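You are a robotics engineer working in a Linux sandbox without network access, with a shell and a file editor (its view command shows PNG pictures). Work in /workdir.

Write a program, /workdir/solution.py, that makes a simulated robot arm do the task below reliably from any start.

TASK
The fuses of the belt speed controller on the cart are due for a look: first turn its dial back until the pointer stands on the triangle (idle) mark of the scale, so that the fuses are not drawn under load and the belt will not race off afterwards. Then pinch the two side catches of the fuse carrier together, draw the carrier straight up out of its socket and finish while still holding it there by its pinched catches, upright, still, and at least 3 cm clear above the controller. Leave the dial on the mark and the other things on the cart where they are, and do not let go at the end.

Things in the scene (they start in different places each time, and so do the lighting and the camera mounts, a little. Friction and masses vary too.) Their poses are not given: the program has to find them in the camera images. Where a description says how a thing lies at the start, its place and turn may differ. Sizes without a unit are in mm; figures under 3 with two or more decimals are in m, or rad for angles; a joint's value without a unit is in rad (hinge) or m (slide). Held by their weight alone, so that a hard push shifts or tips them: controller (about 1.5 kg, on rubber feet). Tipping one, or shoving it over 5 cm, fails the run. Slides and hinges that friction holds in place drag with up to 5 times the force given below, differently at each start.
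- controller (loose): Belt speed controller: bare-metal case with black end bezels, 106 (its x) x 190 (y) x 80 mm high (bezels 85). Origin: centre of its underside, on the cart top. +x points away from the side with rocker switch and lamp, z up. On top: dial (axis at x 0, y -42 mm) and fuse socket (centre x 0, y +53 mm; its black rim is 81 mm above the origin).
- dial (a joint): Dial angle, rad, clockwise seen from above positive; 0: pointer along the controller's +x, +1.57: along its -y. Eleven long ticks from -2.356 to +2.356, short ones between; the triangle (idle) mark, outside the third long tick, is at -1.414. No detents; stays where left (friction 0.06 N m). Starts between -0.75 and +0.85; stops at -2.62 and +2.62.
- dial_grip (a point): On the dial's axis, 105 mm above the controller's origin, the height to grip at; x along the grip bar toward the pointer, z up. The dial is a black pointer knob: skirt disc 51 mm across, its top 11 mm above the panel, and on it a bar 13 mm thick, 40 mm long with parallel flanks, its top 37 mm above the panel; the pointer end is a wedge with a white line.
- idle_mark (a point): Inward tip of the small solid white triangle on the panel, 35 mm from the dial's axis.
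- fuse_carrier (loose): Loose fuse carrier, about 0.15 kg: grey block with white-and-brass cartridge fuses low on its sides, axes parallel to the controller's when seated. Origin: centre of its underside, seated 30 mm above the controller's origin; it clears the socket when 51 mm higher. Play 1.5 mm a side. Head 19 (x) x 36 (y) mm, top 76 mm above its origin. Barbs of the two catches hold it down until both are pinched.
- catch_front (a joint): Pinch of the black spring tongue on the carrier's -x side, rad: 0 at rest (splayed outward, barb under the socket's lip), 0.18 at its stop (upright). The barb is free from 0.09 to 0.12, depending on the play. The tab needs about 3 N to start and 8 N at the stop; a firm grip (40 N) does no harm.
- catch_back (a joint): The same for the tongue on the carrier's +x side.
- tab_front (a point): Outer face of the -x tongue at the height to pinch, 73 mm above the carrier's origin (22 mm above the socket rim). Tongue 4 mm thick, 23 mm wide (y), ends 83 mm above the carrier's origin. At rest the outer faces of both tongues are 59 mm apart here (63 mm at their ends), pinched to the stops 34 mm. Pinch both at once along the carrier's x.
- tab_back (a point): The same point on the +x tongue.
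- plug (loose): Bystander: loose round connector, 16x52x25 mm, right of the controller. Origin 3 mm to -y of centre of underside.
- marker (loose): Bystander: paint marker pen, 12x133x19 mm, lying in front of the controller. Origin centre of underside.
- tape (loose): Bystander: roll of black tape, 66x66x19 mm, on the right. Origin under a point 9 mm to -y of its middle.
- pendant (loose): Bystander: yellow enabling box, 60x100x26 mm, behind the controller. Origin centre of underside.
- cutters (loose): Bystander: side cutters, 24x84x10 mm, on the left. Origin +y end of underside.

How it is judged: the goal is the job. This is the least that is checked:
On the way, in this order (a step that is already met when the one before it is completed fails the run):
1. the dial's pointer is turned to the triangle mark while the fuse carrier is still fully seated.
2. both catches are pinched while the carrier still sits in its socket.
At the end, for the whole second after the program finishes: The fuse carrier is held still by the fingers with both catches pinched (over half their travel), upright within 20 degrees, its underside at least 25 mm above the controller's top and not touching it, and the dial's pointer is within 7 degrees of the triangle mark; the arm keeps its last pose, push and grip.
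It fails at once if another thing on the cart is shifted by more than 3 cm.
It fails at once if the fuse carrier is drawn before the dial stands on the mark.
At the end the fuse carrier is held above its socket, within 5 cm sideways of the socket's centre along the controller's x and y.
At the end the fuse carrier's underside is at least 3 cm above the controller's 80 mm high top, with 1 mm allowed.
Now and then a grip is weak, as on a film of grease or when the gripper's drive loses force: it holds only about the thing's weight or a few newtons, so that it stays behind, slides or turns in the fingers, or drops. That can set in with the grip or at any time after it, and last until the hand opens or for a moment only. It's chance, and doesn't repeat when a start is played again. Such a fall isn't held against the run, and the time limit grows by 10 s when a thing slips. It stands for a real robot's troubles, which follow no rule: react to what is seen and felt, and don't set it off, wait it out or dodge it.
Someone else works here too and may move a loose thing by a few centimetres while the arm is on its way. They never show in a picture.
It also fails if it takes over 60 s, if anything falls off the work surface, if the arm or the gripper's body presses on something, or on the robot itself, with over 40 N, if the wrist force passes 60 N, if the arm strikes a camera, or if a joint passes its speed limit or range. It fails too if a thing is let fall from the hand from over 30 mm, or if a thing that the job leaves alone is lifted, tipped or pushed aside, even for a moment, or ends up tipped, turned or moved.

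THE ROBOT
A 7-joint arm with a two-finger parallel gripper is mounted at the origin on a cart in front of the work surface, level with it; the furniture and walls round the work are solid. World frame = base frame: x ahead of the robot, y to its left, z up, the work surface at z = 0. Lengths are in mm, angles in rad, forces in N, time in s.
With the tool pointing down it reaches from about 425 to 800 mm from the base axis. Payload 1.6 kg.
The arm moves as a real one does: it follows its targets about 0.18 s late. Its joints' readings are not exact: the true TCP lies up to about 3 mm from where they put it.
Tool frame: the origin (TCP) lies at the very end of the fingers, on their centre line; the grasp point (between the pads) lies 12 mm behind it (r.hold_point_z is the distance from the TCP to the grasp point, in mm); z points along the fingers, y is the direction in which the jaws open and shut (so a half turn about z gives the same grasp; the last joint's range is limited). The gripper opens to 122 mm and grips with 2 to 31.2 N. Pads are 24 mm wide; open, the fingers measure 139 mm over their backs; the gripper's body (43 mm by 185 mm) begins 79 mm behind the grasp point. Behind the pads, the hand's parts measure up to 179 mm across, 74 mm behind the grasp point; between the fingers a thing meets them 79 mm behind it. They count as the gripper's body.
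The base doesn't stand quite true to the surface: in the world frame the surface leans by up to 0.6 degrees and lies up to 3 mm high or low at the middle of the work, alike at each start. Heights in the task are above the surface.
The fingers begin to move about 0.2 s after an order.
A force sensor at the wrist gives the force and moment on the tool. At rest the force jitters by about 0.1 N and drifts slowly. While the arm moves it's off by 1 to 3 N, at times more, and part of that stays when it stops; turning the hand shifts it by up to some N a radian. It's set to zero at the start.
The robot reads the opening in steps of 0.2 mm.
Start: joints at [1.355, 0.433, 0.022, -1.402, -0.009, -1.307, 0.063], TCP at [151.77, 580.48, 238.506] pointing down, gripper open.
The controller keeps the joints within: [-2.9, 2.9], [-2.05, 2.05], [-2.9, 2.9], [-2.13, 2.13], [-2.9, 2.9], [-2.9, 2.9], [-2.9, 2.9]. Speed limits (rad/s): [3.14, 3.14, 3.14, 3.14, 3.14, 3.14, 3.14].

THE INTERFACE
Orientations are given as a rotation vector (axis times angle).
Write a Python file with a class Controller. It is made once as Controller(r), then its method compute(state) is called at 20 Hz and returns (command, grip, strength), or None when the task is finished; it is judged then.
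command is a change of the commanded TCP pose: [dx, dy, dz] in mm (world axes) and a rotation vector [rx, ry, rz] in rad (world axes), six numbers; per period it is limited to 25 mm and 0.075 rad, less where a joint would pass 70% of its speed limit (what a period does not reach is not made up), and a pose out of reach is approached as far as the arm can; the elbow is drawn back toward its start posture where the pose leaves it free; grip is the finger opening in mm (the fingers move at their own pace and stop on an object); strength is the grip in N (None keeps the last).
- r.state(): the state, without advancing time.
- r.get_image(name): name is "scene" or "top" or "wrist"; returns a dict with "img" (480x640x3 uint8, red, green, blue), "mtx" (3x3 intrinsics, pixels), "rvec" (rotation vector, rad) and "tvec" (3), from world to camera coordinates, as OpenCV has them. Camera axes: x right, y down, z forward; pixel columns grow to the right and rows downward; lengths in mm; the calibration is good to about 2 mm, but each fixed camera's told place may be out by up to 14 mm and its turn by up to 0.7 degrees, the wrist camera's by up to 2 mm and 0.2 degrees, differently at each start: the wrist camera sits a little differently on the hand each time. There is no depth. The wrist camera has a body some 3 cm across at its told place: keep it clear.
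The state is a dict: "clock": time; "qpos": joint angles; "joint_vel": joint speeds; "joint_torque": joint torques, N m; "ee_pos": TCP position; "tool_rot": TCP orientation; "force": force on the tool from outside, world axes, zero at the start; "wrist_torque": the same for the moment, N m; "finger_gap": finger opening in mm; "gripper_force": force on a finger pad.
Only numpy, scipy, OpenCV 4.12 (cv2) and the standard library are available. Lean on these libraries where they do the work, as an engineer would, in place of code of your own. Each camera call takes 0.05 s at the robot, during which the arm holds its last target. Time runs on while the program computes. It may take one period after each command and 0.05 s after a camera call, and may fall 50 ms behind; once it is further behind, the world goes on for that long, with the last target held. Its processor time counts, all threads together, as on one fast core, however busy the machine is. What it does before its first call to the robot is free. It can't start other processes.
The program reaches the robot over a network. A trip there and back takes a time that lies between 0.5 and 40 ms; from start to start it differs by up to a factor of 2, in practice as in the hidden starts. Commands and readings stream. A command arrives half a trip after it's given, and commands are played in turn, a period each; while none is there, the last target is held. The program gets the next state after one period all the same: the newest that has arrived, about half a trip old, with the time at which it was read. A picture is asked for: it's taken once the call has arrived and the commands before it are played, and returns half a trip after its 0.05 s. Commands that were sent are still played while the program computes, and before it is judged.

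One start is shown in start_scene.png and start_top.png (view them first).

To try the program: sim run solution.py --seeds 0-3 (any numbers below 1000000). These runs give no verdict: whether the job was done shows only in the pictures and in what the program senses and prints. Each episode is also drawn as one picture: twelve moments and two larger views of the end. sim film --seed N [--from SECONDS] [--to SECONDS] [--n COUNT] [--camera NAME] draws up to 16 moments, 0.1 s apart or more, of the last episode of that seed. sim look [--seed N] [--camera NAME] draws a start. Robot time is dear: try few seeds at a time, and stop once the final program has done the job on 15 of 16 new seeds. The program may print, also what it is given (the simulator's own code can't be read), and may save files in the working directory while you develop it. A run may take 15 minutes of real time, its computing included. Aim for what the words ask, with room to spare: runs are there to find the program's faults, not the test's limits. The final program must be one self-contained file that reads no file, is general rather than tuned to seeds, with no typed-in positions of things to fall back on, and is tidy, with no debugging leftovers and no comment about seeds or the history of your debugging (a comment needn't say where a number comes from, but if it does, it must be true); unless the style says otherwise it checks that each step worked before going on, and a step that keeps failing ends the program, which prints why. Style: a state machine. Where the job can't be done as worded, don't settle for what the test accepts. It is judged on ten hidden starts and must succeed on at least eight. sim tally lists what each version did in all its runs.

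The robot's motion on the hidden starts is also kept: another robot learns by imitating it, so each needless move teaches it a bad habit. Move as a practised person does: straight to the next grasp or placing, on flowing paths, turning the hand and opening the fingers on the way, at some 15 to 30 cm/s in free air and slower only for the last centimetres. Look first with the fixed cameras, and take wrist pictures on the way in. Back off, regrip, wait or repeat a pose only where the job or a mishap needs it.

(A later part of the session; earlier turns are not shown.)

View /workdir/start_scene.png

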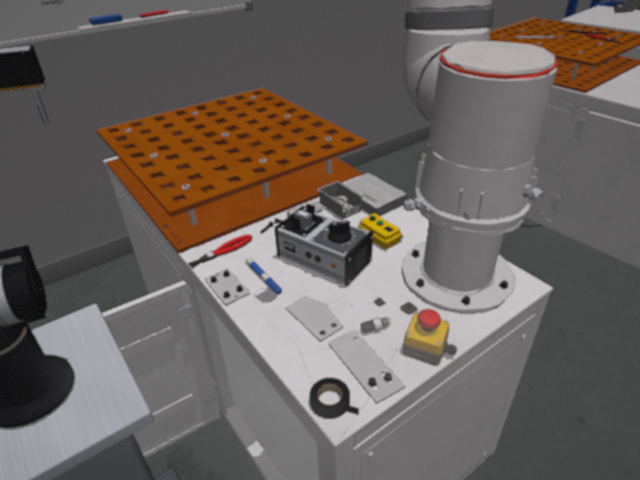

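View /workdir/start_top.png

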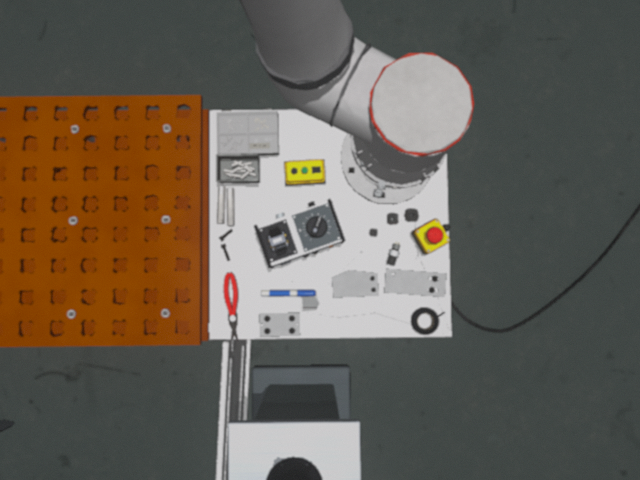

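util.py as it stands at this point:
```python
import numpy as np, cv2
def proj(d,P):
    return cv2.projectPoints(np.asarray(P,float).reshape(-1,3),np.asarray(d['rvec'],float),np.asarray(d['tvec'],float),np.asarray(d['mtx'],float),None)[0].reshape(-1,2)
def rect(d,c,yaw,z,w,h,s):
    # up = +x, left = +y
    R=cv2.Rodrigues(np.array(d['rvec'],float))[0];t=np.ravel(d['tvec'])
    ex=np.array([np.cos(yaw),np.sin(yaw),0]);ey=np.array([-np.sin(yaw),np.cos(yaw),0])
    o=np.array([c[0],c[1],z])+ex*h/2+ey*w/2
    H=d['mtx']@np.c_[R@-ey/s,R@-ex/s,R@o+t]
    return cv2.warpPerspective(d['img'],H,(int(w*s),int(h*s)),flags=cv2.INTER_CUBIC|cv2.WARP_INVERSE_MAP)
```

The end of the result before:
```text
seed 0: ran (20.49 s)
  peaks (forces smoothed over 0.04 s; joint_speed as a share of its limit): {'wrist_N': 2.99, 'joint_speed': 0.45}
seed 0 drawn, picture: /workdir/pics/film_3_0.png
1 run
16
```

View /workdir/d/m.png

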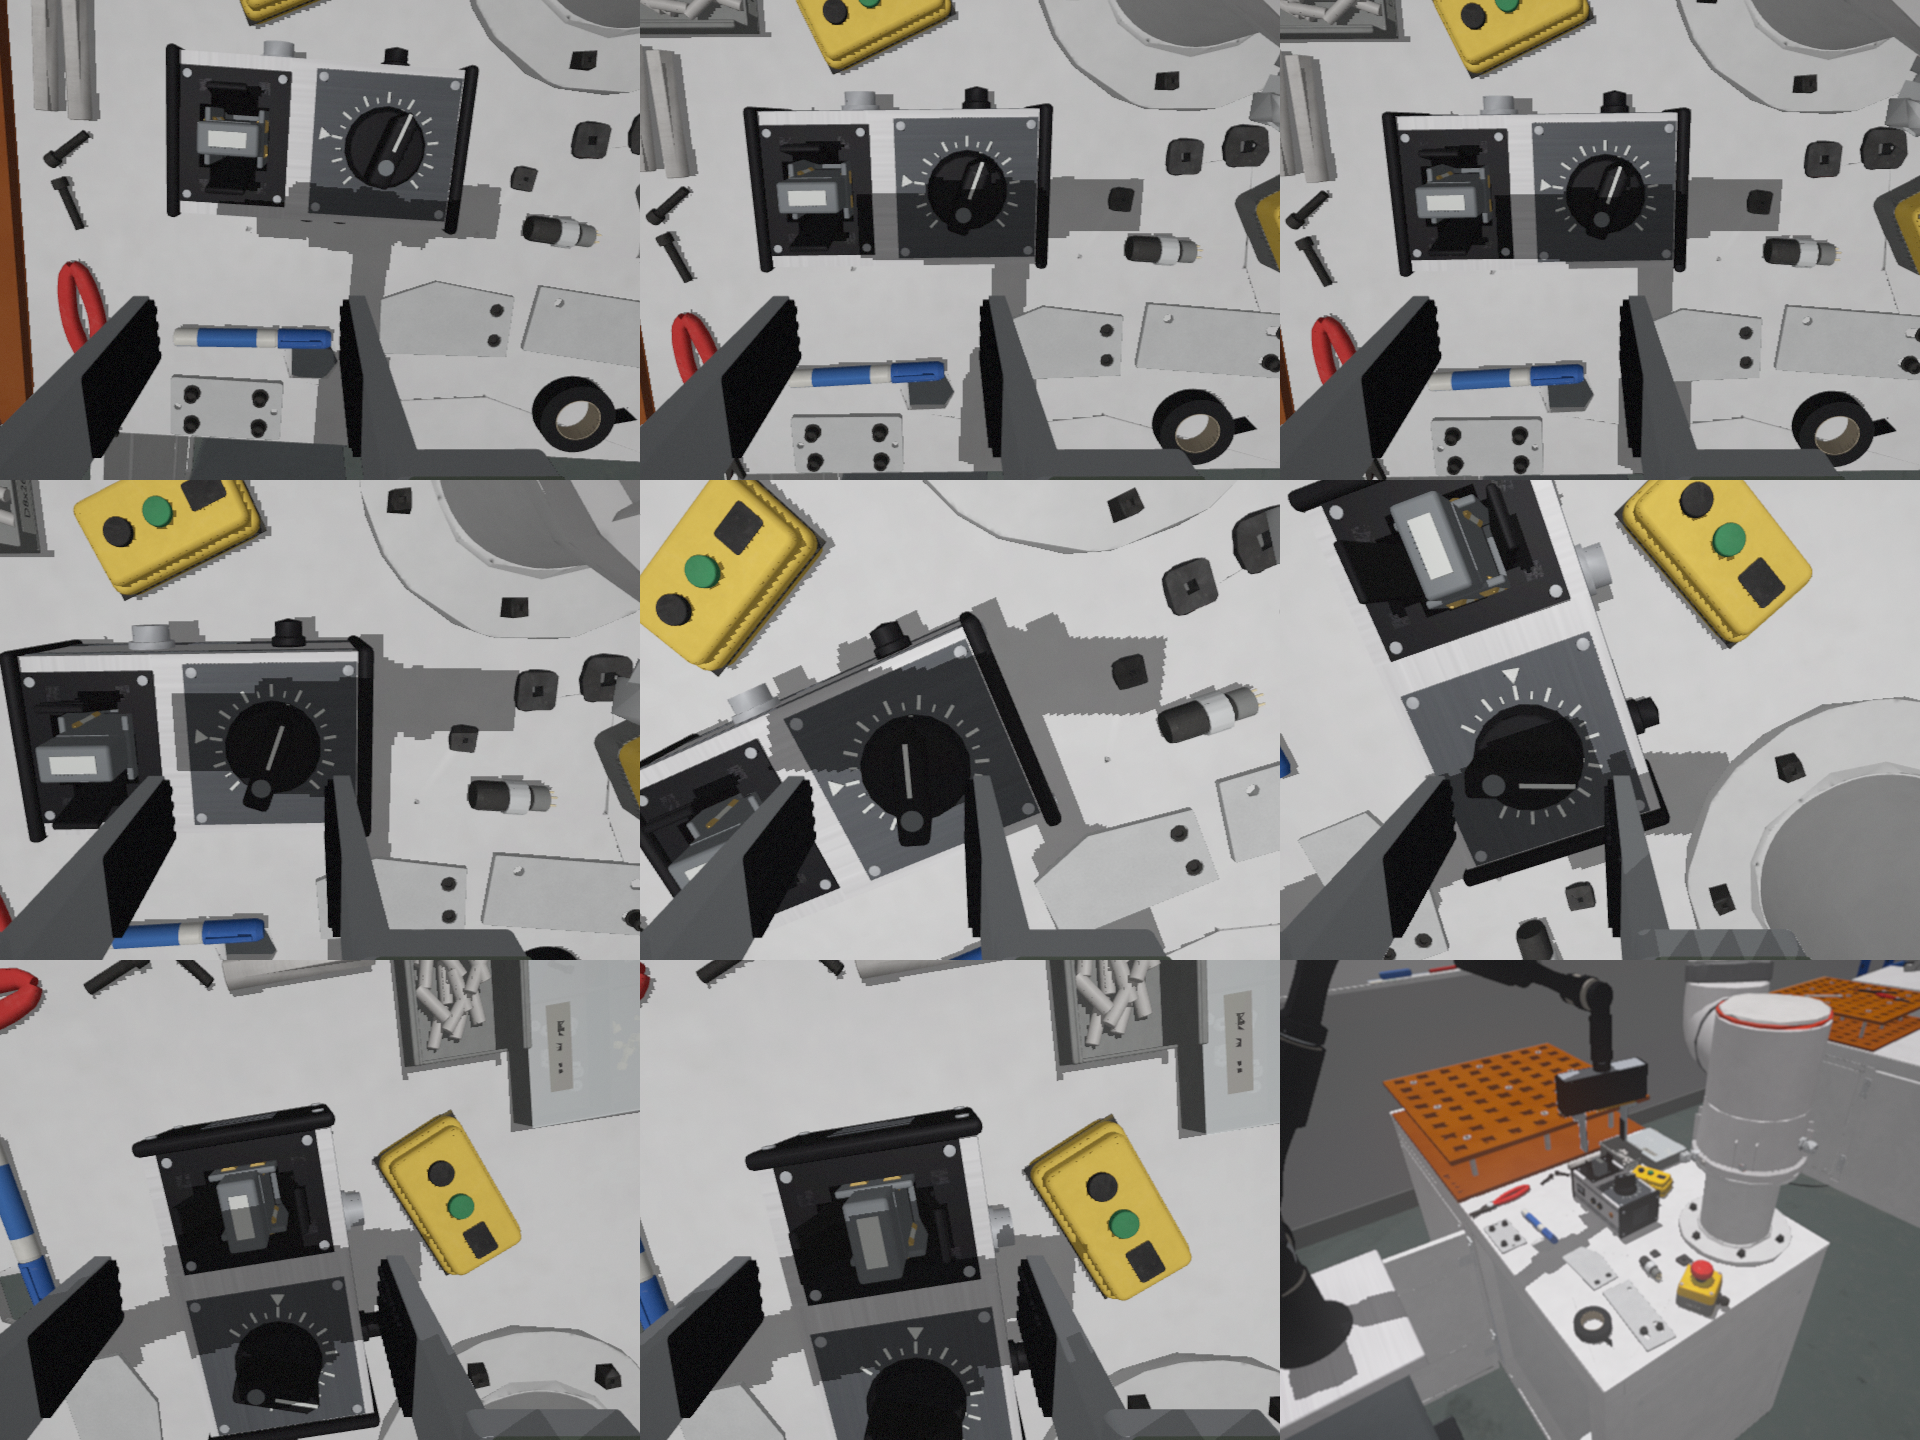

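```bash
cd /workdir; python3 -c "
from util import *
import pickle
from scipy.spatial.transform import Rotation as Ro
np.set_printoptions(precision=3,suppress=True,linewidth=150)
D,L=pickle.load(open('d/probe.pkl','rb'))
for d in D[2:-1]:
    R=cv2.Rodrigues(np.array(d['rvec'],float))[0];c=-R.T@d['tvec']
    for k in ('pre','st'):
        st=d[k];T=Ro.from_rotvec(st['tool_rot']).as_matrix()
        print(k,round(st['clock'],3),st['ee_pos'],T.T@(c-st['ee_pos']),Ro.from_matrix(T.T@R.T).as_rotvec(),st['force'],st['qpos'])
o=[rect(D[i],(630,-30),0,80,230,140,4) for i in (7,9,10,11,12,13)]
o=np.vstack([np.hstack(o[i:i+2]) for i in (0,2,4)])
cv2.imwrite('d/m.png',(255*(o/255.)**.6).astype('u1')[...,::-1])"
```

View /workdir/d/m.png

```text
pre 0.6 [151.98  578.215 235.858] [  69.53    23.703 -151.847] [-0.207 -0.207  1.562] [-0.123  0.144  1.432] [ 1.361  0.424  0.016 -1.423 -0.013 -1.283  0.068]
st 0.675 [153.323 575.748 236.95 ] [  71.938   21.625 -150.579] [-0.208 -0.209  1.558] [-0.646  0.468  1.666] [ 1.36   0.419  0.013 -1.429 -0.013 -1.281  0.069]
pre 1.175 [185.652 534.731 238.926] [  67.407   27.892 -151.436] [-0.207 -0.209  1.569] [ 0.07  -0.022  1.656] [ 1.32   0.364 -0.029 -1.508  0.002 -1.253  0.075]
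st 1.258 [196.04  520.882 239.121] [  77.071   11.215 -151.223] [-0.208 -0.205  1.54 ] [-0.132  0.358  1.528] [ 1.307  0.348 -0.043 -1.532  0.006 -1.247  0.076]
pre 1.758 [266.959 424.559 239.608] [  66.856   32.331 -151.351] [-0.207 -0.211  1.576] [0.124 0.654 0.931] [ 1.194  0.257 -0.141 -1.661  0.028 -1.21   0.063]
st 1.842 [283.635 400.355 239.783] [  77.459    1.312 -151.483] [-0.207 -0.202  1.526] [ 0.336 -0.048  1.328] [ 1.162  0.242 -0.165 -1.682  0.032 -1.208  0.055]
pre 2.342 [381.052 268.262 240.842] [  68.93    34.499 -151.486] [-0.206 -0.21   1.578] [0.963 0.988 1.753] [ 0.932  0.213 -0.289 -1.726  0.059 -1.194 -0.027]
st 2.425 [399.018 239.925 240.302] [  71.535   -3.075 -152.306] [-0.209 -0.201  1.52 ] [0.747 0.045 0.56 ] [ 0.877  0.218 -0.311 -1.723  0.067 -1.196 -0.047]
pre 2.925 [492.306 110.739 241.2  ] [  72.393   32.631 -151.374] [-0.207 -0.21   1.576] [ 1.56  -0.438  1.42 ] [ 0.579  0.312 -0.376 -1.615  0.118 -1.222 -0.141]
st 3.008 [508.552  87.422 241.361] [  64.562    2.522 -151.408] [-0.209 -0.205  1.527] [-0.383 -1.806  1.946] [ 0.523  0.335 -0.38  -1.585  0.127 -1.23  -0.15 ]
pre 3.508 [570.231  -2.602 242.356] [  72.267   27.466 -151.37 ] [-0.206 -0.21   1.569] [ 1.159 -1.3    0.993] [ 0.305  0.44  -0.366 -1.436  0.154 -1.277 -0.157]
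st 3.592 [578.317 -12.503 242.395] [  65.426   15.198 -151.556] [-0.209 -0.206  1.546] [0.616 0.232 1.58 ] [ 0.276  0.455 -0.357 -1.414  0.156 -1.285 -0.152]
pre 4.092 [603.83  -37.649 239.856] [  70.658   23.826 -151.334] [-0.207 -0.208  1.562] [ 0.619 -0.751  1.634] [ 0.189  0.498 -0.306 -1.345  0.144 -1.306 -0.119]
st 4.175 [605.204 -38.519 239.767] [  69.388   22.663 -151.449] [-0.208 -0.208  1.56 ] [ 0.617 -0.309  1.663] [ 0.181  0.498 -0.297 -1.342  0.14  -1.306 -0.115]
pre 6.625 [606.63  -39.322 239.824] [  70.263   23.177 -151.378] [-0.208 -0.208  1.561] [ 0.368 -0.432  1.586] [ 0.065  0.46  -0.111 -1.369  0.045 -1.299 -0.042]
st 6.7 [606.63  -39.326 239.821] [  70.263   23.173 -151.381] [-0.208 -0.208  1.561] [ 0.52  -0.402  1.553] [ 0.063  0.46  -0.108 -1.37   0.043 -1.298 -0.041]
pre 9.1 [636.514 -69.273 178.975] [  70.302   23.188 -151.366] [-0.207 -0.208  1.561] [ 0.306 -0.326  1.732] [-0.038  0.548 -0.026 -1.376  0.008 -1.202 -0.06 ]
st 9.183 [636.652 -69.296 178.923] [  70.176   23.161 -151.415] [-0.208 -0.208  1.561] [ 0.322 -0.433  1.845] [-0.039  0.548 -0.024 -1.376  0.007 -1.202 -0.059]
pre 11.583 [636.538 -68.765 143.425] [  70.304   23.287 -151.274] [-0.208 -0.208  1.561] [ 0.505 -0.52   1.547] [-0.017  0.583 -0.053 -1.415  0.019 -1.133  0.333]
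st 11.658 [636.491 -69.041 143.165] [  70.191   22.994 -151.565] [-0.207 -0.208  1.561] [ 0.487 -0.596  1.89 ] [-0.019  0.583 -0.051 -1.416  0.017 -1.133  0.334]
pre 14.058 [635.852 -69.524 144.457] [  70.356   23.205 -151.569] [-0.208 -0.208  1.561] [-0.001  0.478  1.722] [-0.216  0.546  0.235 -1.464 -0.119 -1.137 -1.217]
st 14.142 [636.145 -69.327 145.004] [  70.09    23.148 -150.992] [-0.207 -0.209  1.561] [0.078 0.298 1.442] [-0.211  0.546  0.228 -1.462 -0.115 -1.137 -1.22 ]
pre 16.542 [638.681  20.558 181.504] [  70.286   23.153 -151.455] [-0.208 -0.208  1.561] [0.044 0.116 1.538] [-0.021  0.521  0.154 -1.404 -0.067 -1.209 -1.287]
st 16.625 [638.687  20.632 181.753] [  70.211   23.223 -151.196] [-0.207 -0.208  1.561] [0.068 0.201 1.496] [-0.019  0.521  0.15  -1.403 -0.065 -1.209 -1.288]
pre 19.025 [637.995  20.663 144.321] [  70.256   23.153 -151.343] [-0.207 -0.208  1.561] [ 0.255 -0.2    1.701] [ 0.026  0.56   0.081 -1.439 -0.032 -1.135 -1.315]
st 19.108 [637.878  20.654 144.217] [  70.276   23.23  -151.456] [-0.208 -0.208  1.561] [ 0.31  -0.194  1.89 ] [ 0.027  0.56   0.079 -1.439 -0.031 -1.135 -1.316]
```

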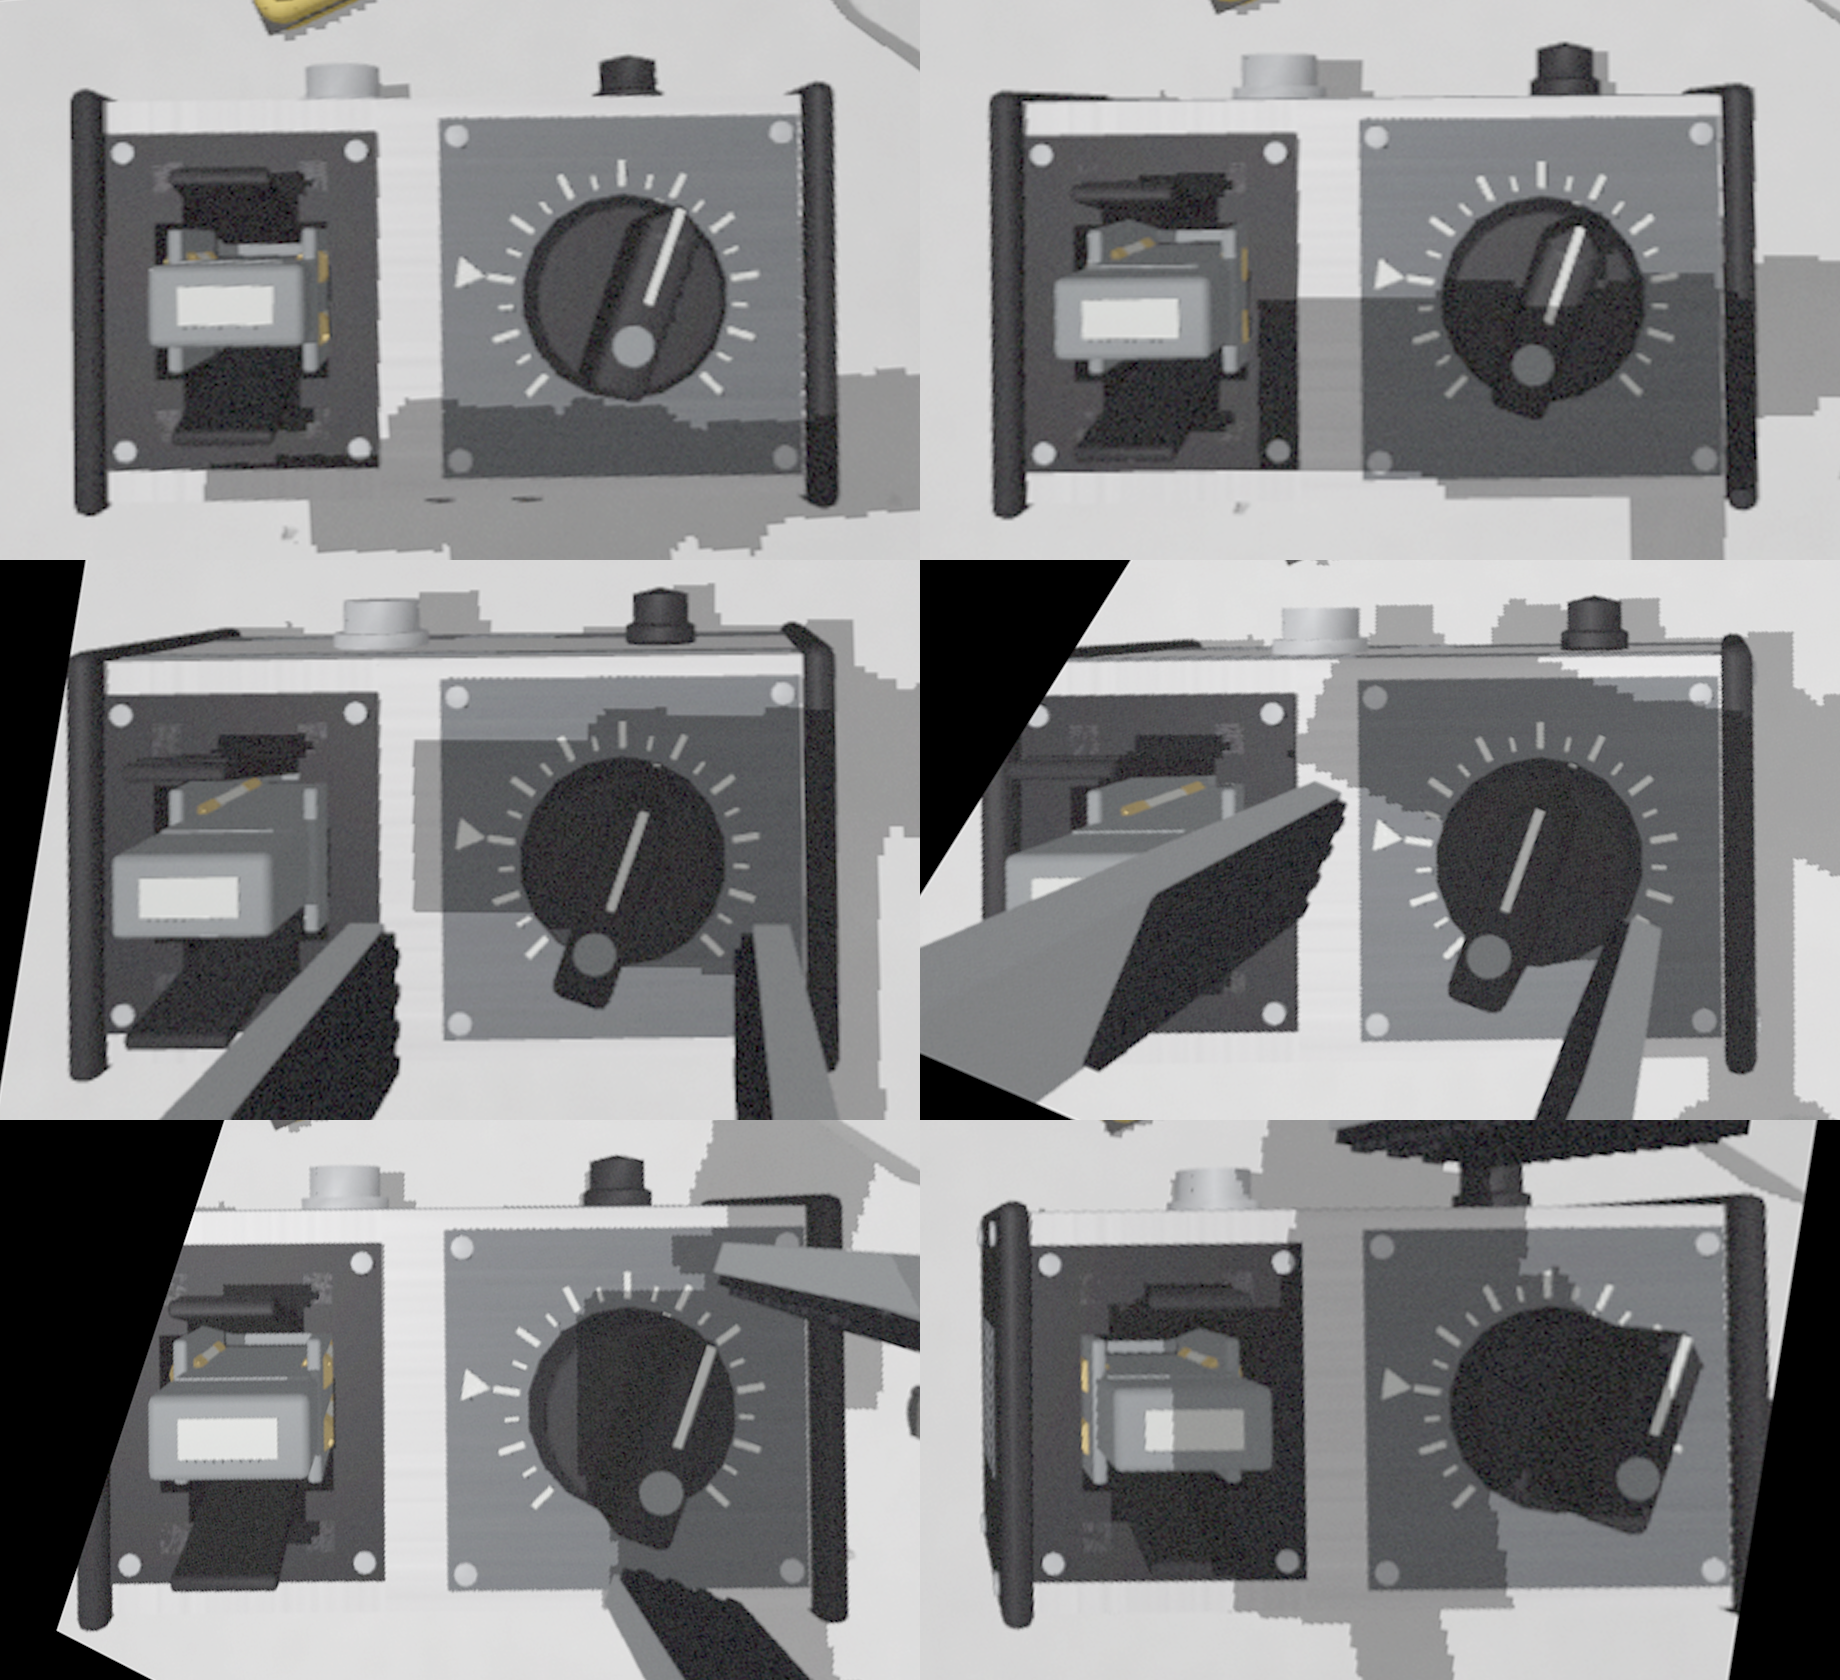

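```bash
cd /workdir; cat > an.py <<'E'
from util import *
import pickle
from scipy.spatial.transform import Rotation as Ro
np.set_printoptions(precision=2,suppress=True,linewidth=150)
D,L=pickle.load(open('d/probe.pkl','rb'))
for st,p,y in L[:32]+L[118:168:2]:
    m=Ro.from_rotvec(st['tool_rot']).as_matrix()
    print(round(st['clock'],3),st['ee_pos'],p,round(y,3),round(np.arctan2(m[1,0],m[0,0]),3),st['finger_gap'],st['force'])
for i in (7,9,10):
    s=6
    g=rect(D[i],(630,-30),0,81,230,140,s).astype('f4').mean(2)
    g=cv2.GaussianBlur(g,(0,0),1.5)
    o=cv2.morphologyEx(g,cv2.MORPH_OPEN,np.ones((49,49)))
    m=((g+8)/(o+8)>1.5).astype('u1')
    n,l,S,C=cv2.connectedComponentsWithStats(m)
    P=np.c_[630+70-C[:,1]/s,-30+115-C[:,0]/s];A=S[:,4]/s/s
    big=P[(A>18)&(A<32)]
    print(i,np.c_[big,A[(A>18)&(A<32)]])
    if i==7: P7,A7=P,A
cv2.imwrite('d/m.png',m*255)
pickle.dump((P7,A7),open('d/x.pkl','wb'))
E
python3 an.py
```

```text
0.0 [145.14 579.79 228.68] [145.15 579.78 228.68] 1.318 1.318 121.98 [0. 0. 0.]
0.2 [145.62 580.16 230.55] [145.24 579.65 228.68] 1.318 1.318 121.98 [-0.35  0.37  2.37]
0.25 [145.58 580.29 230.13] [145.47 579.34 228.69] 1.317 1.318 121.98 [-0.13 -0.08  1.89]
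0.3 [146.09 580.66 228.58] [145.91 578.73 228.69] 1.316 1.319 121.98 [-0.25 -0.19  0.88]
0.35 [147.09 581.36 229.36] [146.62 577.77 228.69] 1.314 1.319 121.98 [-0.04  0.62  1.83]
0.4 [148.28 581.28 231.  ] [147.65 576.37 228.69] 1.311 1.318 120.46000000000001 [-0.18 -0.01  2.02]
0.45 [149.6 580.9 232.5] [149.03 574.49 228.7 ] 1.307 1.316 114.0 [0.21 0.07 1.8 ]
0.5 [150.71 580.19 233.78] [150.82 572.05 228.7 ] 1.302 1.314 105.26 [0.17 0.06 1.55]
0.55 [151.42 579.33 234.91] [153.04 569.03 228.71] 1.295 1.313 95.95 [0.02 0.14 1.23]
0.6 [151.98 578.21 235.86] [155.72 565.37 228.71] 1.288 1.311 86.26 [-0.12  0.14  1.43]
0.725 [155.06 573.32 237.64] [158.89 561.05 228.72] 1.278 1.303 64.22 [-0.16 -0.03  1.44]
0.775 [156.7  570.36 238.13] [162.56 556.05 228.73] 1.268 1.299 61.37 [-0.41  0.31  2.02]
0.825 [158.11 568.61 238.2 ] [166.76 550.33 228.75] 1.256 1.295 60.42 [-0.31  0.32  1.77]
0.875 [159.93 566.75 238.25] [171.48 543.89 228.76] 1.242 1.289 60.230000000000004 [-0.29  0.48  1.47]
0.925 [162.65 563.85 238.36] [176.74 536.73 228.78] 1.227 1.282 60.040000000000006 [-0.18  0.31  1.14]
0.975 [166.27 559.83 238.5 ] [182.53 528.84 228.79] 1.21 1.272 60.040000000000006 [-0.57  0.41  1.43]
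1.025 [170.45 554.67 238.63] [188.86 520.21 228.81] 1.192 1.261 60.040000000000006 [0.99 0.88 1.62]
1.075 [175.04 548.69 238.73] [195.71 510.88 228.83] 1.172 1.248 60.040000000000006 [-0.24  0.85  1.73]
1.125 [180.11 542.07 238.83] [203.08 500.84 228.85] 1.15 1.234 60.040000000000006 [-0.08  0.79  1.64]
1.175 [185.65 534.73 238.93] [210.96 490.11 228.87] 1.128 1.218 60.040000000000006 [ 0.07 -0.02  1.66]
1.308 [202.12 511.69 239.53] [219.32 478.72 228.9 ] 1.103 1.171 60.040000000000006 [-1.43 -1.26  1.81]
1.358 [208.78 506.11 239.61] [228.14 466.69 228.92] 1.078 1.154 60.040000000000006 [0.21 1.24 1.44]
1.408 [215.28 500.9  239.17] [237.42 454.05 228.95] 1.051 1.139 60.040000000000006 [1.05 0.8  1.17]
1.458 [219.4  494.02 239.01] [247.11 440.85 228.98] 1.023 1.124 60.040000000000006 [0.   0.3  1.32]
1.508 [223.41 485.37 238.9 ] [257.2  427.1  229.01] 0.994 1.109 60.040000000000006 [0.68 0.6  1.31]
1.558 [227.35 476.31 238.95] [267.65 412.86 229.04] 0.963 1.094 60.040000000000006 [-0.98  0.92  1.75]
1.608 [234.47 465.6  239.03] [278.44 398.16 229.07] 0.932 1.074 60.040000000000006 [-0.57  1.73  2.11]
1.658 [245.56 452.57 239.18] [289.53 383.05 229.1 ] 0.9 1.046 60.040000000000006 [0.64 0.43 2.08]
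1.708 [256.57 438.66 239.44] [300.88 367.57 229.13] 0.867 1.016 60.040000000000006 [0.85 0.53 1.47]
1.758 [266.96 424.56 239.61] [312.47 351.78 229.17] 0.833 0.986 60.040000000000006 [0.12 0.65 0.93]
1.892 [293.87 386.89 239.99] [324.26 335.73 229.2 ] 0.799 0.906 60.040000000000006 [ 1.   -0.29  1.89]
1.942 [304.77 375.14 240.14] [336.2  319.46 229.24] 0.765 0.876 60.040000000000006 [ 2.81 -0.78  1.44]
6.625 [606.63 -39.32 239.82] [600.01 -40.01 229.99] 0.0 -0.003 60.040000000000006 [ 0.37 -0.43  1.59]
6.8 [606.63 -39.34 239.83] [600.15 -40.15 229.69] 0.0 -0.003 60.040000000000006 [ 0.48 -0.38  1.67]
6.9 [606.66 -39.32 239.79] [600.65 -40.65 228.71] 0.0 -0.003 60.040000000000006 [ 0.33 -0.5   1.78]
7.0 [606.82 -39.45 239.55] [601.61 -41.61 226.78] 0.0 -0.003 53.39 [ 0.37 -0.19  1.61]
7.1 [607.19 -39.82 238.99] [603.11 -43.11 223.79] 0.0 -0.003 50.35000000000001 [ 0.38 -0.1   1.7 ]
7.2 [607.98 -40.65 238.51] [605.12 -45.12 219.77] 0.0 -0.003 49.97 [0.49 0.01 1.63]
7.3 [609.17 -41.97 238.01] [607.58 -47.58 214.84] 0.0 -0.004 49.97 [ 0.6  -0.42  1.48]
7.4 [611.2  -43.92 235.82] [610.4 -50.4 209.2] 0.0 -0.005 49.97 [ 0.56 -0.31  2.48]
7.5 [613.27 -46.04 229.82] [613.44 -53.44 203.12] 0.0 -0.004 49.97 [ 0.57 -0.08  2.06]
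7.6 [615.97 -48.68 223.21] [616.56 -56.56 196.88] 0.0 -0.004 49.97 [ 0.68 -0.16  1.51]
7.7 [618.89 -51.63 216.33] [619.6 -59.6 190.8] 0.0 -0.004 49.97 [ 0.49 -0.06  1.42]
7.8 [621.93 -54.68 209.6 ] [622.42 -62.42 185.16] 0.0 -0.004 49.97 [0.7  0.01 1.82]
7.9 [624.82 -57.71 203.12] [624.88 -64.88 180.23] 0.0 -0.003 49.97 [0.59 0.15 2.  ]
8.0 [627.45 -60.56 197.08] [626.89 -66.89 176.21] 0.0 -0.003 49.97 [ 0.2  -0.39  1.84]
8.1 [629.74 -63.11 191.7 ] [628.39 -68.39 173.22] 0.0 -0.003 49.97 [ 0.76 -0.07  1.92]
8.2 [631.64 -65.26 187.21] [629.35 -69.35 171.29] 0.0 -0.003 49.97 [ 0.31 -0.3   1.85]
8.3 [633.14 -66.89 183.72] [629.85 -69.85 170.31] 0.0 -0.003 49.97 [ 0.69 -0.48  1.8 ]
8.4 [634.23 -68.04 181.34] [629.99 -69.99 170.01] 0.0 -0.003 49.97 [ 0.37 -0.47  1.92]
8.5 [634.97 -68.71 179.99] [630. -70. 170.] 0.0 -0.003 49.97 [ 0.73 -0.23  1.73]
8.6 [635.44 -69.02 179.45] [630. -70. 170.] 0.0 -0.002 49.97 [ 0.61 -0.4   1.68]
8.7 [635.76 -69.13 179.36] [630. -70. 170.] 0.0 -0.002 49.97 [ 0.52 -0.36  1.79]
8.8 [635.98 -69.17 179.24] [630. -70. 170.] 0.0 -0.002 49.97 [ 0.61 -0.32  1.7 ]
8.9 [636.18 -69.22 179.16] [630. -70. 170.] 0.0 -0.002 49.97 [ 0.42 -0.31  1.65]
9.0 [636.36 -69.25 179.07] [630. -70. 170.] 0.0 -0.003 49.97 [ 0.42 -0.41  1.82]
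9.1 [636.51 -69.27 178.97] [630.   -70.   169.99] -0.0 -0.003 49.97 [ 0.31 -0.33  1.73]
7 [[ 670.77   57.66   19.75]
 [ 666.96 -109.89   24.06]
 [ 666.09  -28.96   22.78]
 [ 662.37   -3.95   29.5 ]
 [ 661.73   54.26   29.67]
 [ 638.81   41.15   23.94]
 [ 634.5   -90.21   23.92]
 [ 631.76  -31.57   30.86]
 [ 609.46   40.5    30.36]
 [ 610.3   -57.71   20.08]
 [ 601.96    8.47   25.81]
 [ 596.75  -11.93   29.69]
 [ 587.34   53.55   30.75]
 [ 585.98 -110.95   29.5 ]
 [ 585.09  -29.96   27.56]
 [ 578.35  -46.43   28.  ]]
9 [[ 685.27  -75.92   18.28]
 [ 666.74 -110.04   23.81]
 [ 665.89  -28.97   22.39]
 [ 662.     -3.87   29.58]
 [ 661.4    54.43   30.83]
 [ 646.35   42.12   27.89]
 [ 631.42  -31.6    30.94]
 [ 610.25    7.21   31.61]
 [ 608.35   39.98   22.39]
 [ 585.66 -111.01   29.19]
 [ 583.5  -120.75   20.25]
 [ 584.82  -29.93   26.14]]
10 [[ 681.73  -79.38   22.19]
 [ 666.91 -110.46   23.42]
 [ 666.03  -29.38   22.61]
 [ 662.04   -4.07   29.39]
 [ 661.43   54.33   31.81]
 [ 646.24  -14.23   29.33]
 [ 639.3     7.17   23.28]
 [ 638.65   40.55   24.17]
 [ 638.53  -14.35   31.86]
 [ 603.88  -55.61   18.53]
 [ 584.6   -30.09   24.92]
 [ 564.94 -102.51   19.86]
 [ 565.22   18.21   22.97]
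 [ 562.79   14.73   19.25]]
```

```bash
cd /workdir; cat > an.py <<'E'
from util import *
import pickle
np.set_printoptions(precision=2,suppress=True,linewidth=150)
D,L=pickle.load(open('d/probe.pkl','rb'))
P,A=pickle.load(open('d/x.pkl','rb'))
q=P-[625.9,-70];r=np.hypot(*q.T);a=-(np.arctan2(q[:,1],q[:,0])-0.0112)
k=(r>25)&(r<43)&(A>2)
print(np.c_[a/.2356,r,A][k][np.argsort(a[k])])
o=[rect(D[i],(625.9,-70),.011,117,80,80,4) for i in (7,9,10,11,12,13)]
o2=[rect(D[i],(624.8,25),.011,106,80,80,4) for i in (7,9,10,12,13,14)]
o=np.vstack([np.hstack(o),np.hstack(o2)])
o=(255*(o/255.)**.6).astype('u1')
o[160::320,::4]=(255,0,0);o[::4,160::320]=(255,0,0)
cv2.imwrite('d/m.png',o[...,::-1])
E
python3 an.py
```

View /workdir/d/m.png

```text
[[  -11.16    27.88    41.53]
 [  -10.04    30.26    13.28]
 [   -9.03    28.7      5.  ]
 [   -8.01    30.09    13.19]
 [   -6.99    28.78     3.67]
 [   -6.13    40.97 30054.64]
 [   -5.98    38.88    30.86]
 [   -5.97    30.31    12.5 ]
 [   -4.95    28.76     4.69]
 [   -3.94    30.52    12.67]
 [   -2.93    29.1      4.56]
 [   -1.93    30.7     13.33]
 [   -0.93    29.23     4.89]
 [    0.06    30.89    13.31]
 [    1.07    29.56     5.56]
 [    2.05    31.1     13.39]
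 [    3.04    29.71     4.78]
 [    4.03    31.21    13.72]
 [    5.01    29.83     4.72]
 [    6.      31.24    13.47]
 [    6.98    29.63     4.39]
 [    7.96    31.16    13.86]
 [    8.95    29.64     4.53]
 [    9.94    30.82    14.53]
 [   11.06    37.44     5.89]
 [   12.27    26.95    40.19]]
```

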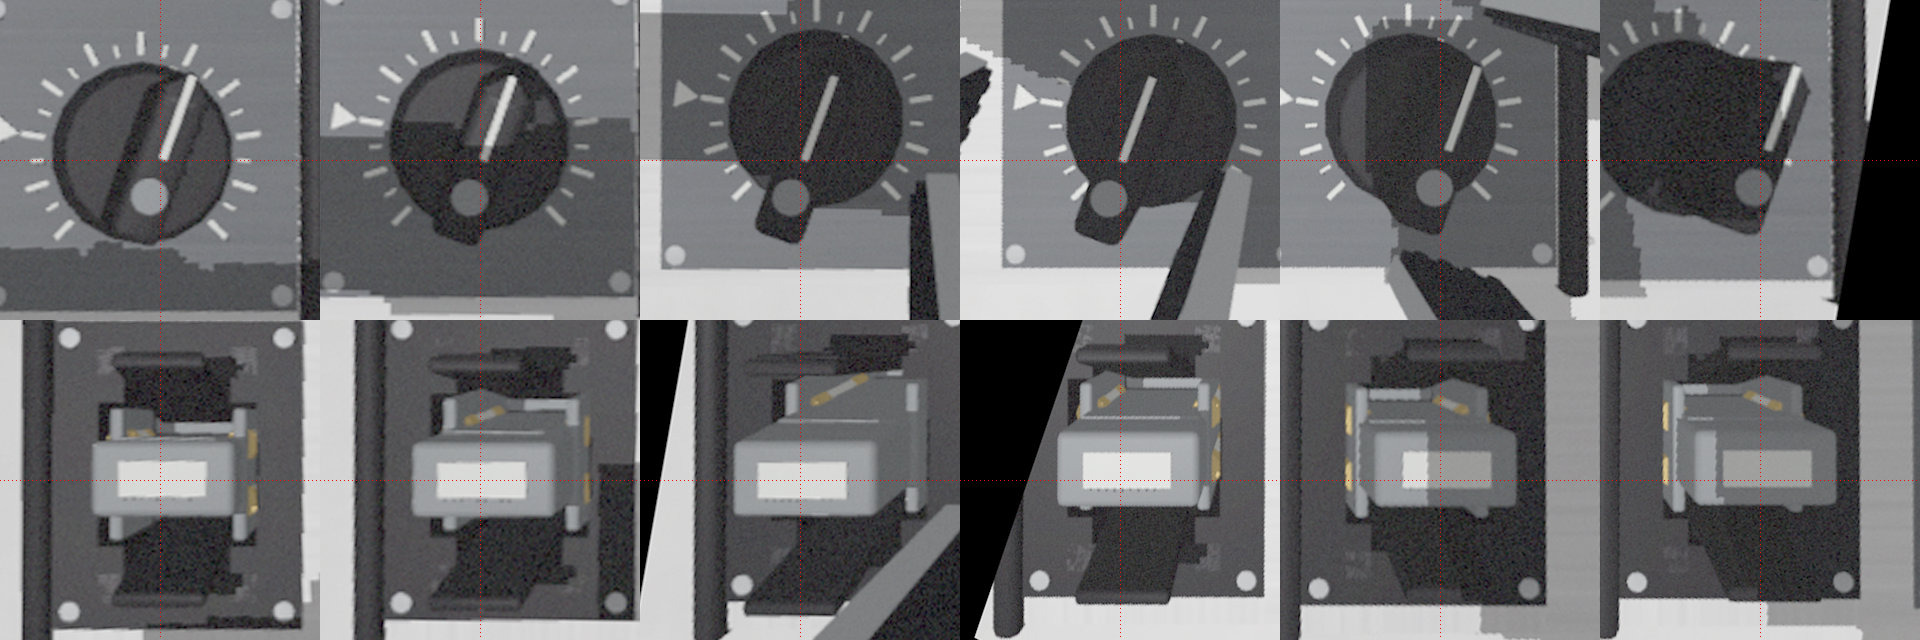

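```bash
cd /workdir; cat > solution.py <<'E'
"""Turn the speed controller's dial to idle, then pinch and draw its fuse carrier.

The top camera gives a first guess of the controller's pose; wrist pictures taken on
the way in refine it.  Lengths are in mm, angles in rad, forces in N, times in s.
"""
from typing import NamedTuple

import cv2
import numpy as np
from scipy.spatial import cKDTree
from scipy.spatial.transform import Rotation

cv2.setNumThreads(1)

# Robot
PERIOD = 0.05
START_TCP = (151.77, 580.48, 238.506)   # the arm's target when the program starts
REACH = (380.0, 820.0)
ACCEL, YAW_ACCEL = 700.0, 5.0
YAW_SPEED = 1.4
SETTLE_GAIN = 9.0                       # 1/s, how a move eases into its goal
FIRM_GRIP = 31.0
TIME_LIMIT = 57.0

# Controller, in its own frame
DIAL_Y, SOCKET_Y = -42.0, 53.0
PANEL_Z, BAR_TOP_Z, HEAD_TOP_Z, TAB_Z = 81.0, 117.0, 106.0, 103.0
IDLE = -1.414
BAR_WIDTH, PINCHED_WIDTH = 13.0, 34.0
LABEL_SIZE, HEAD_SIZE = (9.0, 22.0), (19.0, 36.0)

# Plan
DIAL_TIP_Z = 97.0                       # finger tips 6 mm above the knob's skirt
DIAL_OPENING, CARRIER_OPENING = 40.0, 84.0
DRAW_HEIGHT = 92.0                      # leaves the underside 42 mm above the case
DIAL_TOLERANCE = np.radians(3.0)
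MAX_TRIES = 4


class Failure(Exception):
    """A step cannot be done; the program ends and says why."""


def wrap(angle):
    return (angle + np.pi) % (2 * np.pi) - np.pi


def rot2(angle):
    c, s = np.cos(angle), np.sin(angle)
    return np.array([[c, -s], [s, c]])


class Frame(NamedTuple):
    """A level frame: its origin in the world and its turn about the vertical."""
    origin: np.ndarray
    yaw: float

    def point(self, x, y, z):
        return self.origin + np.r_[rot2(self.yaw) @ (x, y), z]

    def moved(self, x=0.0, y=0.0, z=0.0, turn=0.0):
        return Frame(self.point(x, y, z), self.yaw + turn)


# ---------------------------------------------------------------------------- vision

def grid(half, scale):
    """Coordinates (x, y) of the pixels of a plan view that reaches +-half."""
    return np.meshgrid(*(np.arange(-round(h * scale), round(h * scale) + 1) / scale for h in half))


class View:
    """A calibrated picture, resampled on demand to plan views of level planes."""

    def __init__(self, shot):
        grey = cv2.cvtColor(shot["img"], cv2.COLOR_RGB2GRAY)
        black = np.percentile(grey[::4, ::4], 0.5)
        self.grey = np.maximum(grey.astype(np.float32) - np.float32(black), 0) + np.float32(16)
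        self.mtx = np.asarray(shot["mtx"], float)
        self.rot = cv2.Rodrigues(np.asarray(shot["rvec"], float))[0]
        self.shift = np.ravel(shot["tvec"])
        self.eye = -self.rot.T @ self.shift

    def plan(self, frame, half, scale):
        """The frame's xy plane at scale pixels per mm; columns run along x, rows along y."""
        nx, ny = (round(h * scale) for h in half)
        axes = self.rot[:, :2] @ rot2(frame.yaw) / scale
        corner = self.rot @ frame.point(-nx / scale, -ny / scale, 0) + self.shift
        return cv2.warpPerspective(self.grey, self.mtx @ np.c_[axes, corner], (2 * nx + 1, 2 * ny + 1),
                                   flags=cv2.INTER_LINEAR | cv2.WARP_INVERSE_MAP,
                                   borderMode=cv2.BORDER_REPLICATE)

    def marks(self, frame, half, scale, width):
        """Plan view of bright marks narrower than width, as log contrast, which shadows leave alone."""
        plan = np.log(cv2.GaussianBlur(self.plan(frame, half, scale), (0, 0), 0.8))
        size = int(width * scale) | 1
        return np.minimum(cv2.morphologyEx(plan, cv2.MORPH_TOPHAT, np.ones((size, size), np.uint8)), 0.9)


def best_match(render, template, frame, turns, scale):
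    """Turn and shift frame so that render(frame) shows the template; gives (score, frame)."""
    best = (-1.0, frame)
    for turn in turns:
        turned = frame.moved(turn=turn)
        scores = cv2.matchTemplate(render(turned), template, cv2.TM_CCOEFF_NORMED)
        _, score, _, peak = cv2.minMaxLoc(scores)
        if score > best[0]:
            best = (score, turned.moved(*(peak - (np.array(scores.shape[::-1]) - 1) / 2) / scale))
    return best


def case_template(scale):
    """The controller from above in shades of grey, on the bright cart."""
    x, y = grid((64, 108), 1)
    shade = np.ones(x.shape, np.float32)
    shade[(abs(x) < 45) & (abs(y - DIAL_Y) < 45)] = 0.4
    shade[np.hypot(x, y - DIAL_Y) < 25] = 0.15
    shade[(abs(x) < 42) & (abs(y - SOCKET_Y) < 34)] = 0.15
    shade[(abs(x) < 10) & (abs(y - SOCKET_Y) < 18)] = 0.7
    shade[(abs(x) < 53) & (abs(abs(y) - 91) < 4)] = 0.15
    step = round(1 / scale)
    return cv2.GaussianBlur(shade, (0, 0), 2.5)[::step, ::step].copy()


def panel_landmarks():
    """Centres and areas of the panel's bright marks: screws, scale ticks and triangle."""
    marks = [(x, y, 24.0) for x in (-40.5, 40.5) for y in (-82.0, -1.0)]
    marks += [(x, y, 26.0) for x in (-37.25, 37.25) for y in (24.0, 82.4)]
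    polar = [(a, *((29.2, 4.8) if i % 2 else (30.7, 13.0))) for i, a in enumerate(np.linspace(-2.356, 2.356, 21))]
    for angle, radius, area in polar + [(IDLE, 39.3, 29.0)]:
        marks.append((radius * np.cos(angle), DIAL_Y - radius * np.sin(angle), area))
    marks = np.array(marks)
    return marks[:, :2], marks[:, 2]


def landmark_template():
    x, y = grid((48, 90), 1)
    spots = sum(np.hypot(x - p[0], y - p[1]) < np.sqrt(area / np.pi) for p, area in zip(LANDMARKS, LANDMARK_AREAS))
    return cv2.GaussianBlur(spots.astype(np.float32), (0, 0), 1.5)


def band_pass(image):
    return cv2.GaussianBlur(image, (0, 0), 1.0) - cv2.GaussianBlur(image, (0, 0), 4.0)


def head_template():
    """The top of the carrier's head with its white label, at 2 pixels per mm."""
    x, y = grid((11, 19), 2)
    shade = sum(weight * ((abs(x) <= size[0] / 2) & (abs(y) <= size[1] / 2))
                for weight, size in ((1.0, LABEL_SIZE), (0.6, HEAD_SIZE)))
    return band_pass(shade.astype(np.float32))


LANDMARKS, LANDMARK_AREAS = panel_landmarks()
LANDMARK_TEMPLATE = landmark_template()
HEAD_TEMPLATE = head_template()
CASE_TEMPLATES = {scale: case_template(scale) for scale in (0.25, 0.5)}


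def find_case(view):
    """The controller's rough pose, searched for over the arm's reach in the top picture."""
    frame = Frame(np.array([np.mean(REACH), 0.0, PANEL_Z]), 0.0)
    for scale, half, turns in ((0.25, (300, 300), np.radians(np.arange(-180, 180, 10))),
                               (0.5, (80, 124), np.radians(np.arange(-8, 9, 2)))):
        score, frame = best_match(lambda f: view.plan(f, half, scale), CASE_TEMPLATES[scale], frame, turns, scale)
    return frame.moved(z=-PANEL_Z) if score > 0.6 else None


def fit_landmarks(view, case, gate):
    """Fit the controller's pose to the marks seen within gate of their expected places."""
    half, scale = np.array([50, 92]), 2.5
    panel = case.moved(z=PANEL_Z)
    mask = (view.marks(panel, half, scale, 8) > 0.36).astype(np.uint8)
    _, _, stats, centres = cv2.connectedComponentsWithStats(mask)
    areas = stats[:, cv2.CC_STAT_AREA] / scale ** 2
    sized = (areas > 2) & (areas < 50)
    if sized.sum() < 10:
        return None
    seen, areas = centres[sized] / scale - half, areas[sized]
    distance, index = cKDTree(seen).query(LANDMARKS)
    paired = (distance < gate) & (abs(np.log(areas[index] / LANDMARK_AREAS)) < 0.6)
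    if paired.sum() < 10:
        return None
    fit, inliers = cv2.estimateAffinePartial2D(LANDMARKS[paired], seen[index[paired]], ransacReprojThreshold=0.8)
    if fit is None or inliers.sum() < 10:
        return None
    # The pattern's apparent size tells how far along the lines of sight it lies.
    zoom = np.hypot(fit[0, 0], fit[1, 0])
    centre = view.eye + (panel.point(*fit[:, 2], 0) - view.eye) / zoom
    return Frame(centre - (0, 0, PANEL_Z), case.yaw + np.arctan2(fit[1, 0], fit[0, 0]))


def refine_case(view, case):
    """The controller's pose from a wrist picture, also if it lies some centimetres from case."""
    fit = fit_landmarks(view, case, 2.5)
    if fit is None or np.linalg.norm(fit.origin - case.origin) > 4 or not screws_agree(view, fit):
        _, panel = best_match(lambda f: view.marks(f, (108, 150), 1, 8), LANDMARK_TEMPLATE,
                              case.moved(z=PANEL_Z), np.radians(np.arange(-18, 19, 3)), 1)
        fit = fit_landmarks(view, panel.moved(z=-PANEL_Z), 3.5)
    return fit and fit_landmarks(view, fit, 1.5)


def screws_agree(view, case):
    """Whether screws show where expected; the ticks alone would also fit one tick further round."""
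    half = np.array([50, 92])
    columns, rows = np.round(LANDMARKS[:8] + half).astype(int).T
    return (view.marks(case.moved(z=PANEL_Z), half, 1, 8)[rows, columns] > 0.36).sum() >= 3


def pointer_bearing(marks, scale):
    """Direction in which a plan view centred on the dial is brightest along a radius."""
    centre = (np.array(marks.shape) - 1) / 2
    rays = cv2.warpPolar(marks, (20, 180), tuple(centre), 20 * scale, cv2.INTER_LINEAR)
    return 2 * np.pi * np.argmax(rays[:, 5:].mean(axis=1)) / 180


def guess_dial(view, case):
    """The dial's rough angle from the top picture."""
    return -wrap(pointer_bearing(view.marks(case.moved(0, DIAL_Y, BAR_TOP_Z), (30, 30), 1, 12), 1))


def read_dial(view, case):
    """The dial's angle from the white line on its bar in a wrist picture, or None."""
    half, scale = (28, 28), 3
    marks = view.marks(case.moved(0, DIAL_Y, BAR_TOP_Z), half, scale, 4)
    bearing = pointer_bearing(cv2.GaussianBlur(marks, (0, 0), scale), scale)
    points = np.stack(grid(half, scale), axis=-1)[marks > 0.55]
    centre = 11 * rot2(bearing)[:, 0]
    for width in (3.5, 2.2):
        local = (points - centre) @ rot2(bearing)
        line = points[(abs(local[:, 0]) < 9.5) & (abs(local[:, 1]) < width)]
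        if len(line) < 12 * scale ** 2:
            return None
        dx, dy, *centre = cv2.fitLine(line.astype(np.float32), cv2.DIST_HUBER, 0, 0.01, 0.001).ravel()
        bearing += wrap(2 * (np.arctan2(dy, dx) - bearing)) / 2
    return -wrap(bearing) if abs((centre @ rot2(bearing))[1]) < 3 else None


def find_head(view, expected, reach, turns=(0.0,)):
    """Where the top of the carrier's head shows in the plane of the frame expected, or None."""
    half = (11 + reach, 19 + reach)
    score, head = best_match(lambda f: band_pass(np.log(view.plan(f, half, 2))), HEAD_TEMPLATE, expected, turns, 2)
    return head if score > 0.5 else None


# ---------------------------------------------------------------------------- motion

def pursue(error, velocity, speed, accel):
    """The next velocity toward a goal that lies error away, within speed and accel."""
    distance = np.linalg.norm(error)
    wanted = min(speed, np.sqrt(1.3 * accel * distance), SETTLE_GAIN * distance)
    change = error * wanted / max(distance, 1e-9) - velocity
    return velocity + change * min(1.0, accel * PERIOD / max(np.linalg.norm(change), 1e-9))


class Hand:
    """The commanded pose of the down-pointing hand, steered smoothly toward changing goals."""

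    def __init__(self, yaw):
        self.pos, self.yaw = np.array(START_TCP), yaw
        self.velocity, self.yaw_rate = np.zeros(3), 0.0
        self.opening, self.strength = 122.0, FIRM_GRIP

    def toward(self, pos, yaw, speed):
        """The command for one period on the way to a pose."""
        self.velocity = pursue(pos - self.pos, self.velocity, speed, ACCEL)
        self.yaw_rate = pursue(yaw - self.yaw, self.yaw_rate, YAW_SPEED, YAW_ACCEL)
        step, turn = self.velocity * PERIOD, self.yaw_rate * PERIOD
        self.pos, self.yaw = self.pos + step, self.yaw + turn
        return np.r_[step, 0.0, 0.0, turn], self.opening, self.strength

    def stay(self):
        self.velocity, self.yaw_rate = np.zeros(3), 0.0
        return np.zeros(6), self.opening, self.strength
E
cat > an.py <<'E'
import pickle,time
from solution import *
np.set_printoptions(precision=2,suppress=True,linewidth=150)
D,L=pickle.load(open('d/probe.pkl','rb'))
t=time.time();v=View(D[0]);c=find_case(v);print(c,guess_dial(v,c),time.time()-t)
for d in D[6:-1]:
    t=time.time();v=View(d);f=refine_case(v,c);t1=time.time()-t
    if f is None: print(None);continue
    c=f;h=find_head(v,c.moved(0,53,106),10)
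    print(c,read_dial(v,c),h and h.origin-c.point(0,53,106),round(t1,3),round(time.time()-t,3))
E
OMP_NUM_THREADS=1 python3 an.py
```

```text
Frame(origin=array([636., -30.,   0.]), yaw=np.float64(0.0)) 0.3839724354387535 0.08078217506408691
Frame(origin=array([626.04, -29.58,  -1.78]), yaw=np.float64(0.011692835857103758)) None [-0.01  0.5   0.  ] 0.185 0.191
Frame(origin=array([625.55, -28.46,   0.12]), yaw=np.float64(0.011736365082014215)) 0.34808844327926636 [0.5  0.01 0.  ] 0.009 0.017
Frame(origin=array([625.44, -28.33,   0.61]), yaw=np.float64(0.012292118666329293)) 0.347321480512619 [0.5  0.01 0.  ] 0.009 0.015
Frame(origin=array([625.32, -28.5 ,   0.54]), yaw=np.float64(0.011839011599903984)) 0.34837502241134644 [0.5  0.01 0.  ] 0.009 0.016
Frame(origin=array([625.53, -29.  ,   0.84]), yaw=np.float64(0.012841040464218818)) 0.35005006194114685 [0.5  0.01 0.  ] 0.008 0.015
Frame(origin=array([625.45, -28.67,   1.29]), yaw=np.float64(0.011067247017739259)) 0.3494327962398529 None 0.009 0.015
Frame(origin=array([627.7 , -29.7 ,   0.61]), yaw=np.float64(0.011892981632492921)) 0.34259259700775146 [1.   0.01 0.  ] 0.18 0.186
Frame(origin=array([627.72, -29.57,   0.29]), yaw=np.float64(0.013514108208540303)) 0.34723302721977234 [0.5  0.01 0.  ] 0.01 0.017
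Frame(origin=array([628.  , -29.97,  -0.3 ]), yaw=np.float64(0.013823309344110305)) None [0.49 0.51 0.  ] 0.01 0.015
```

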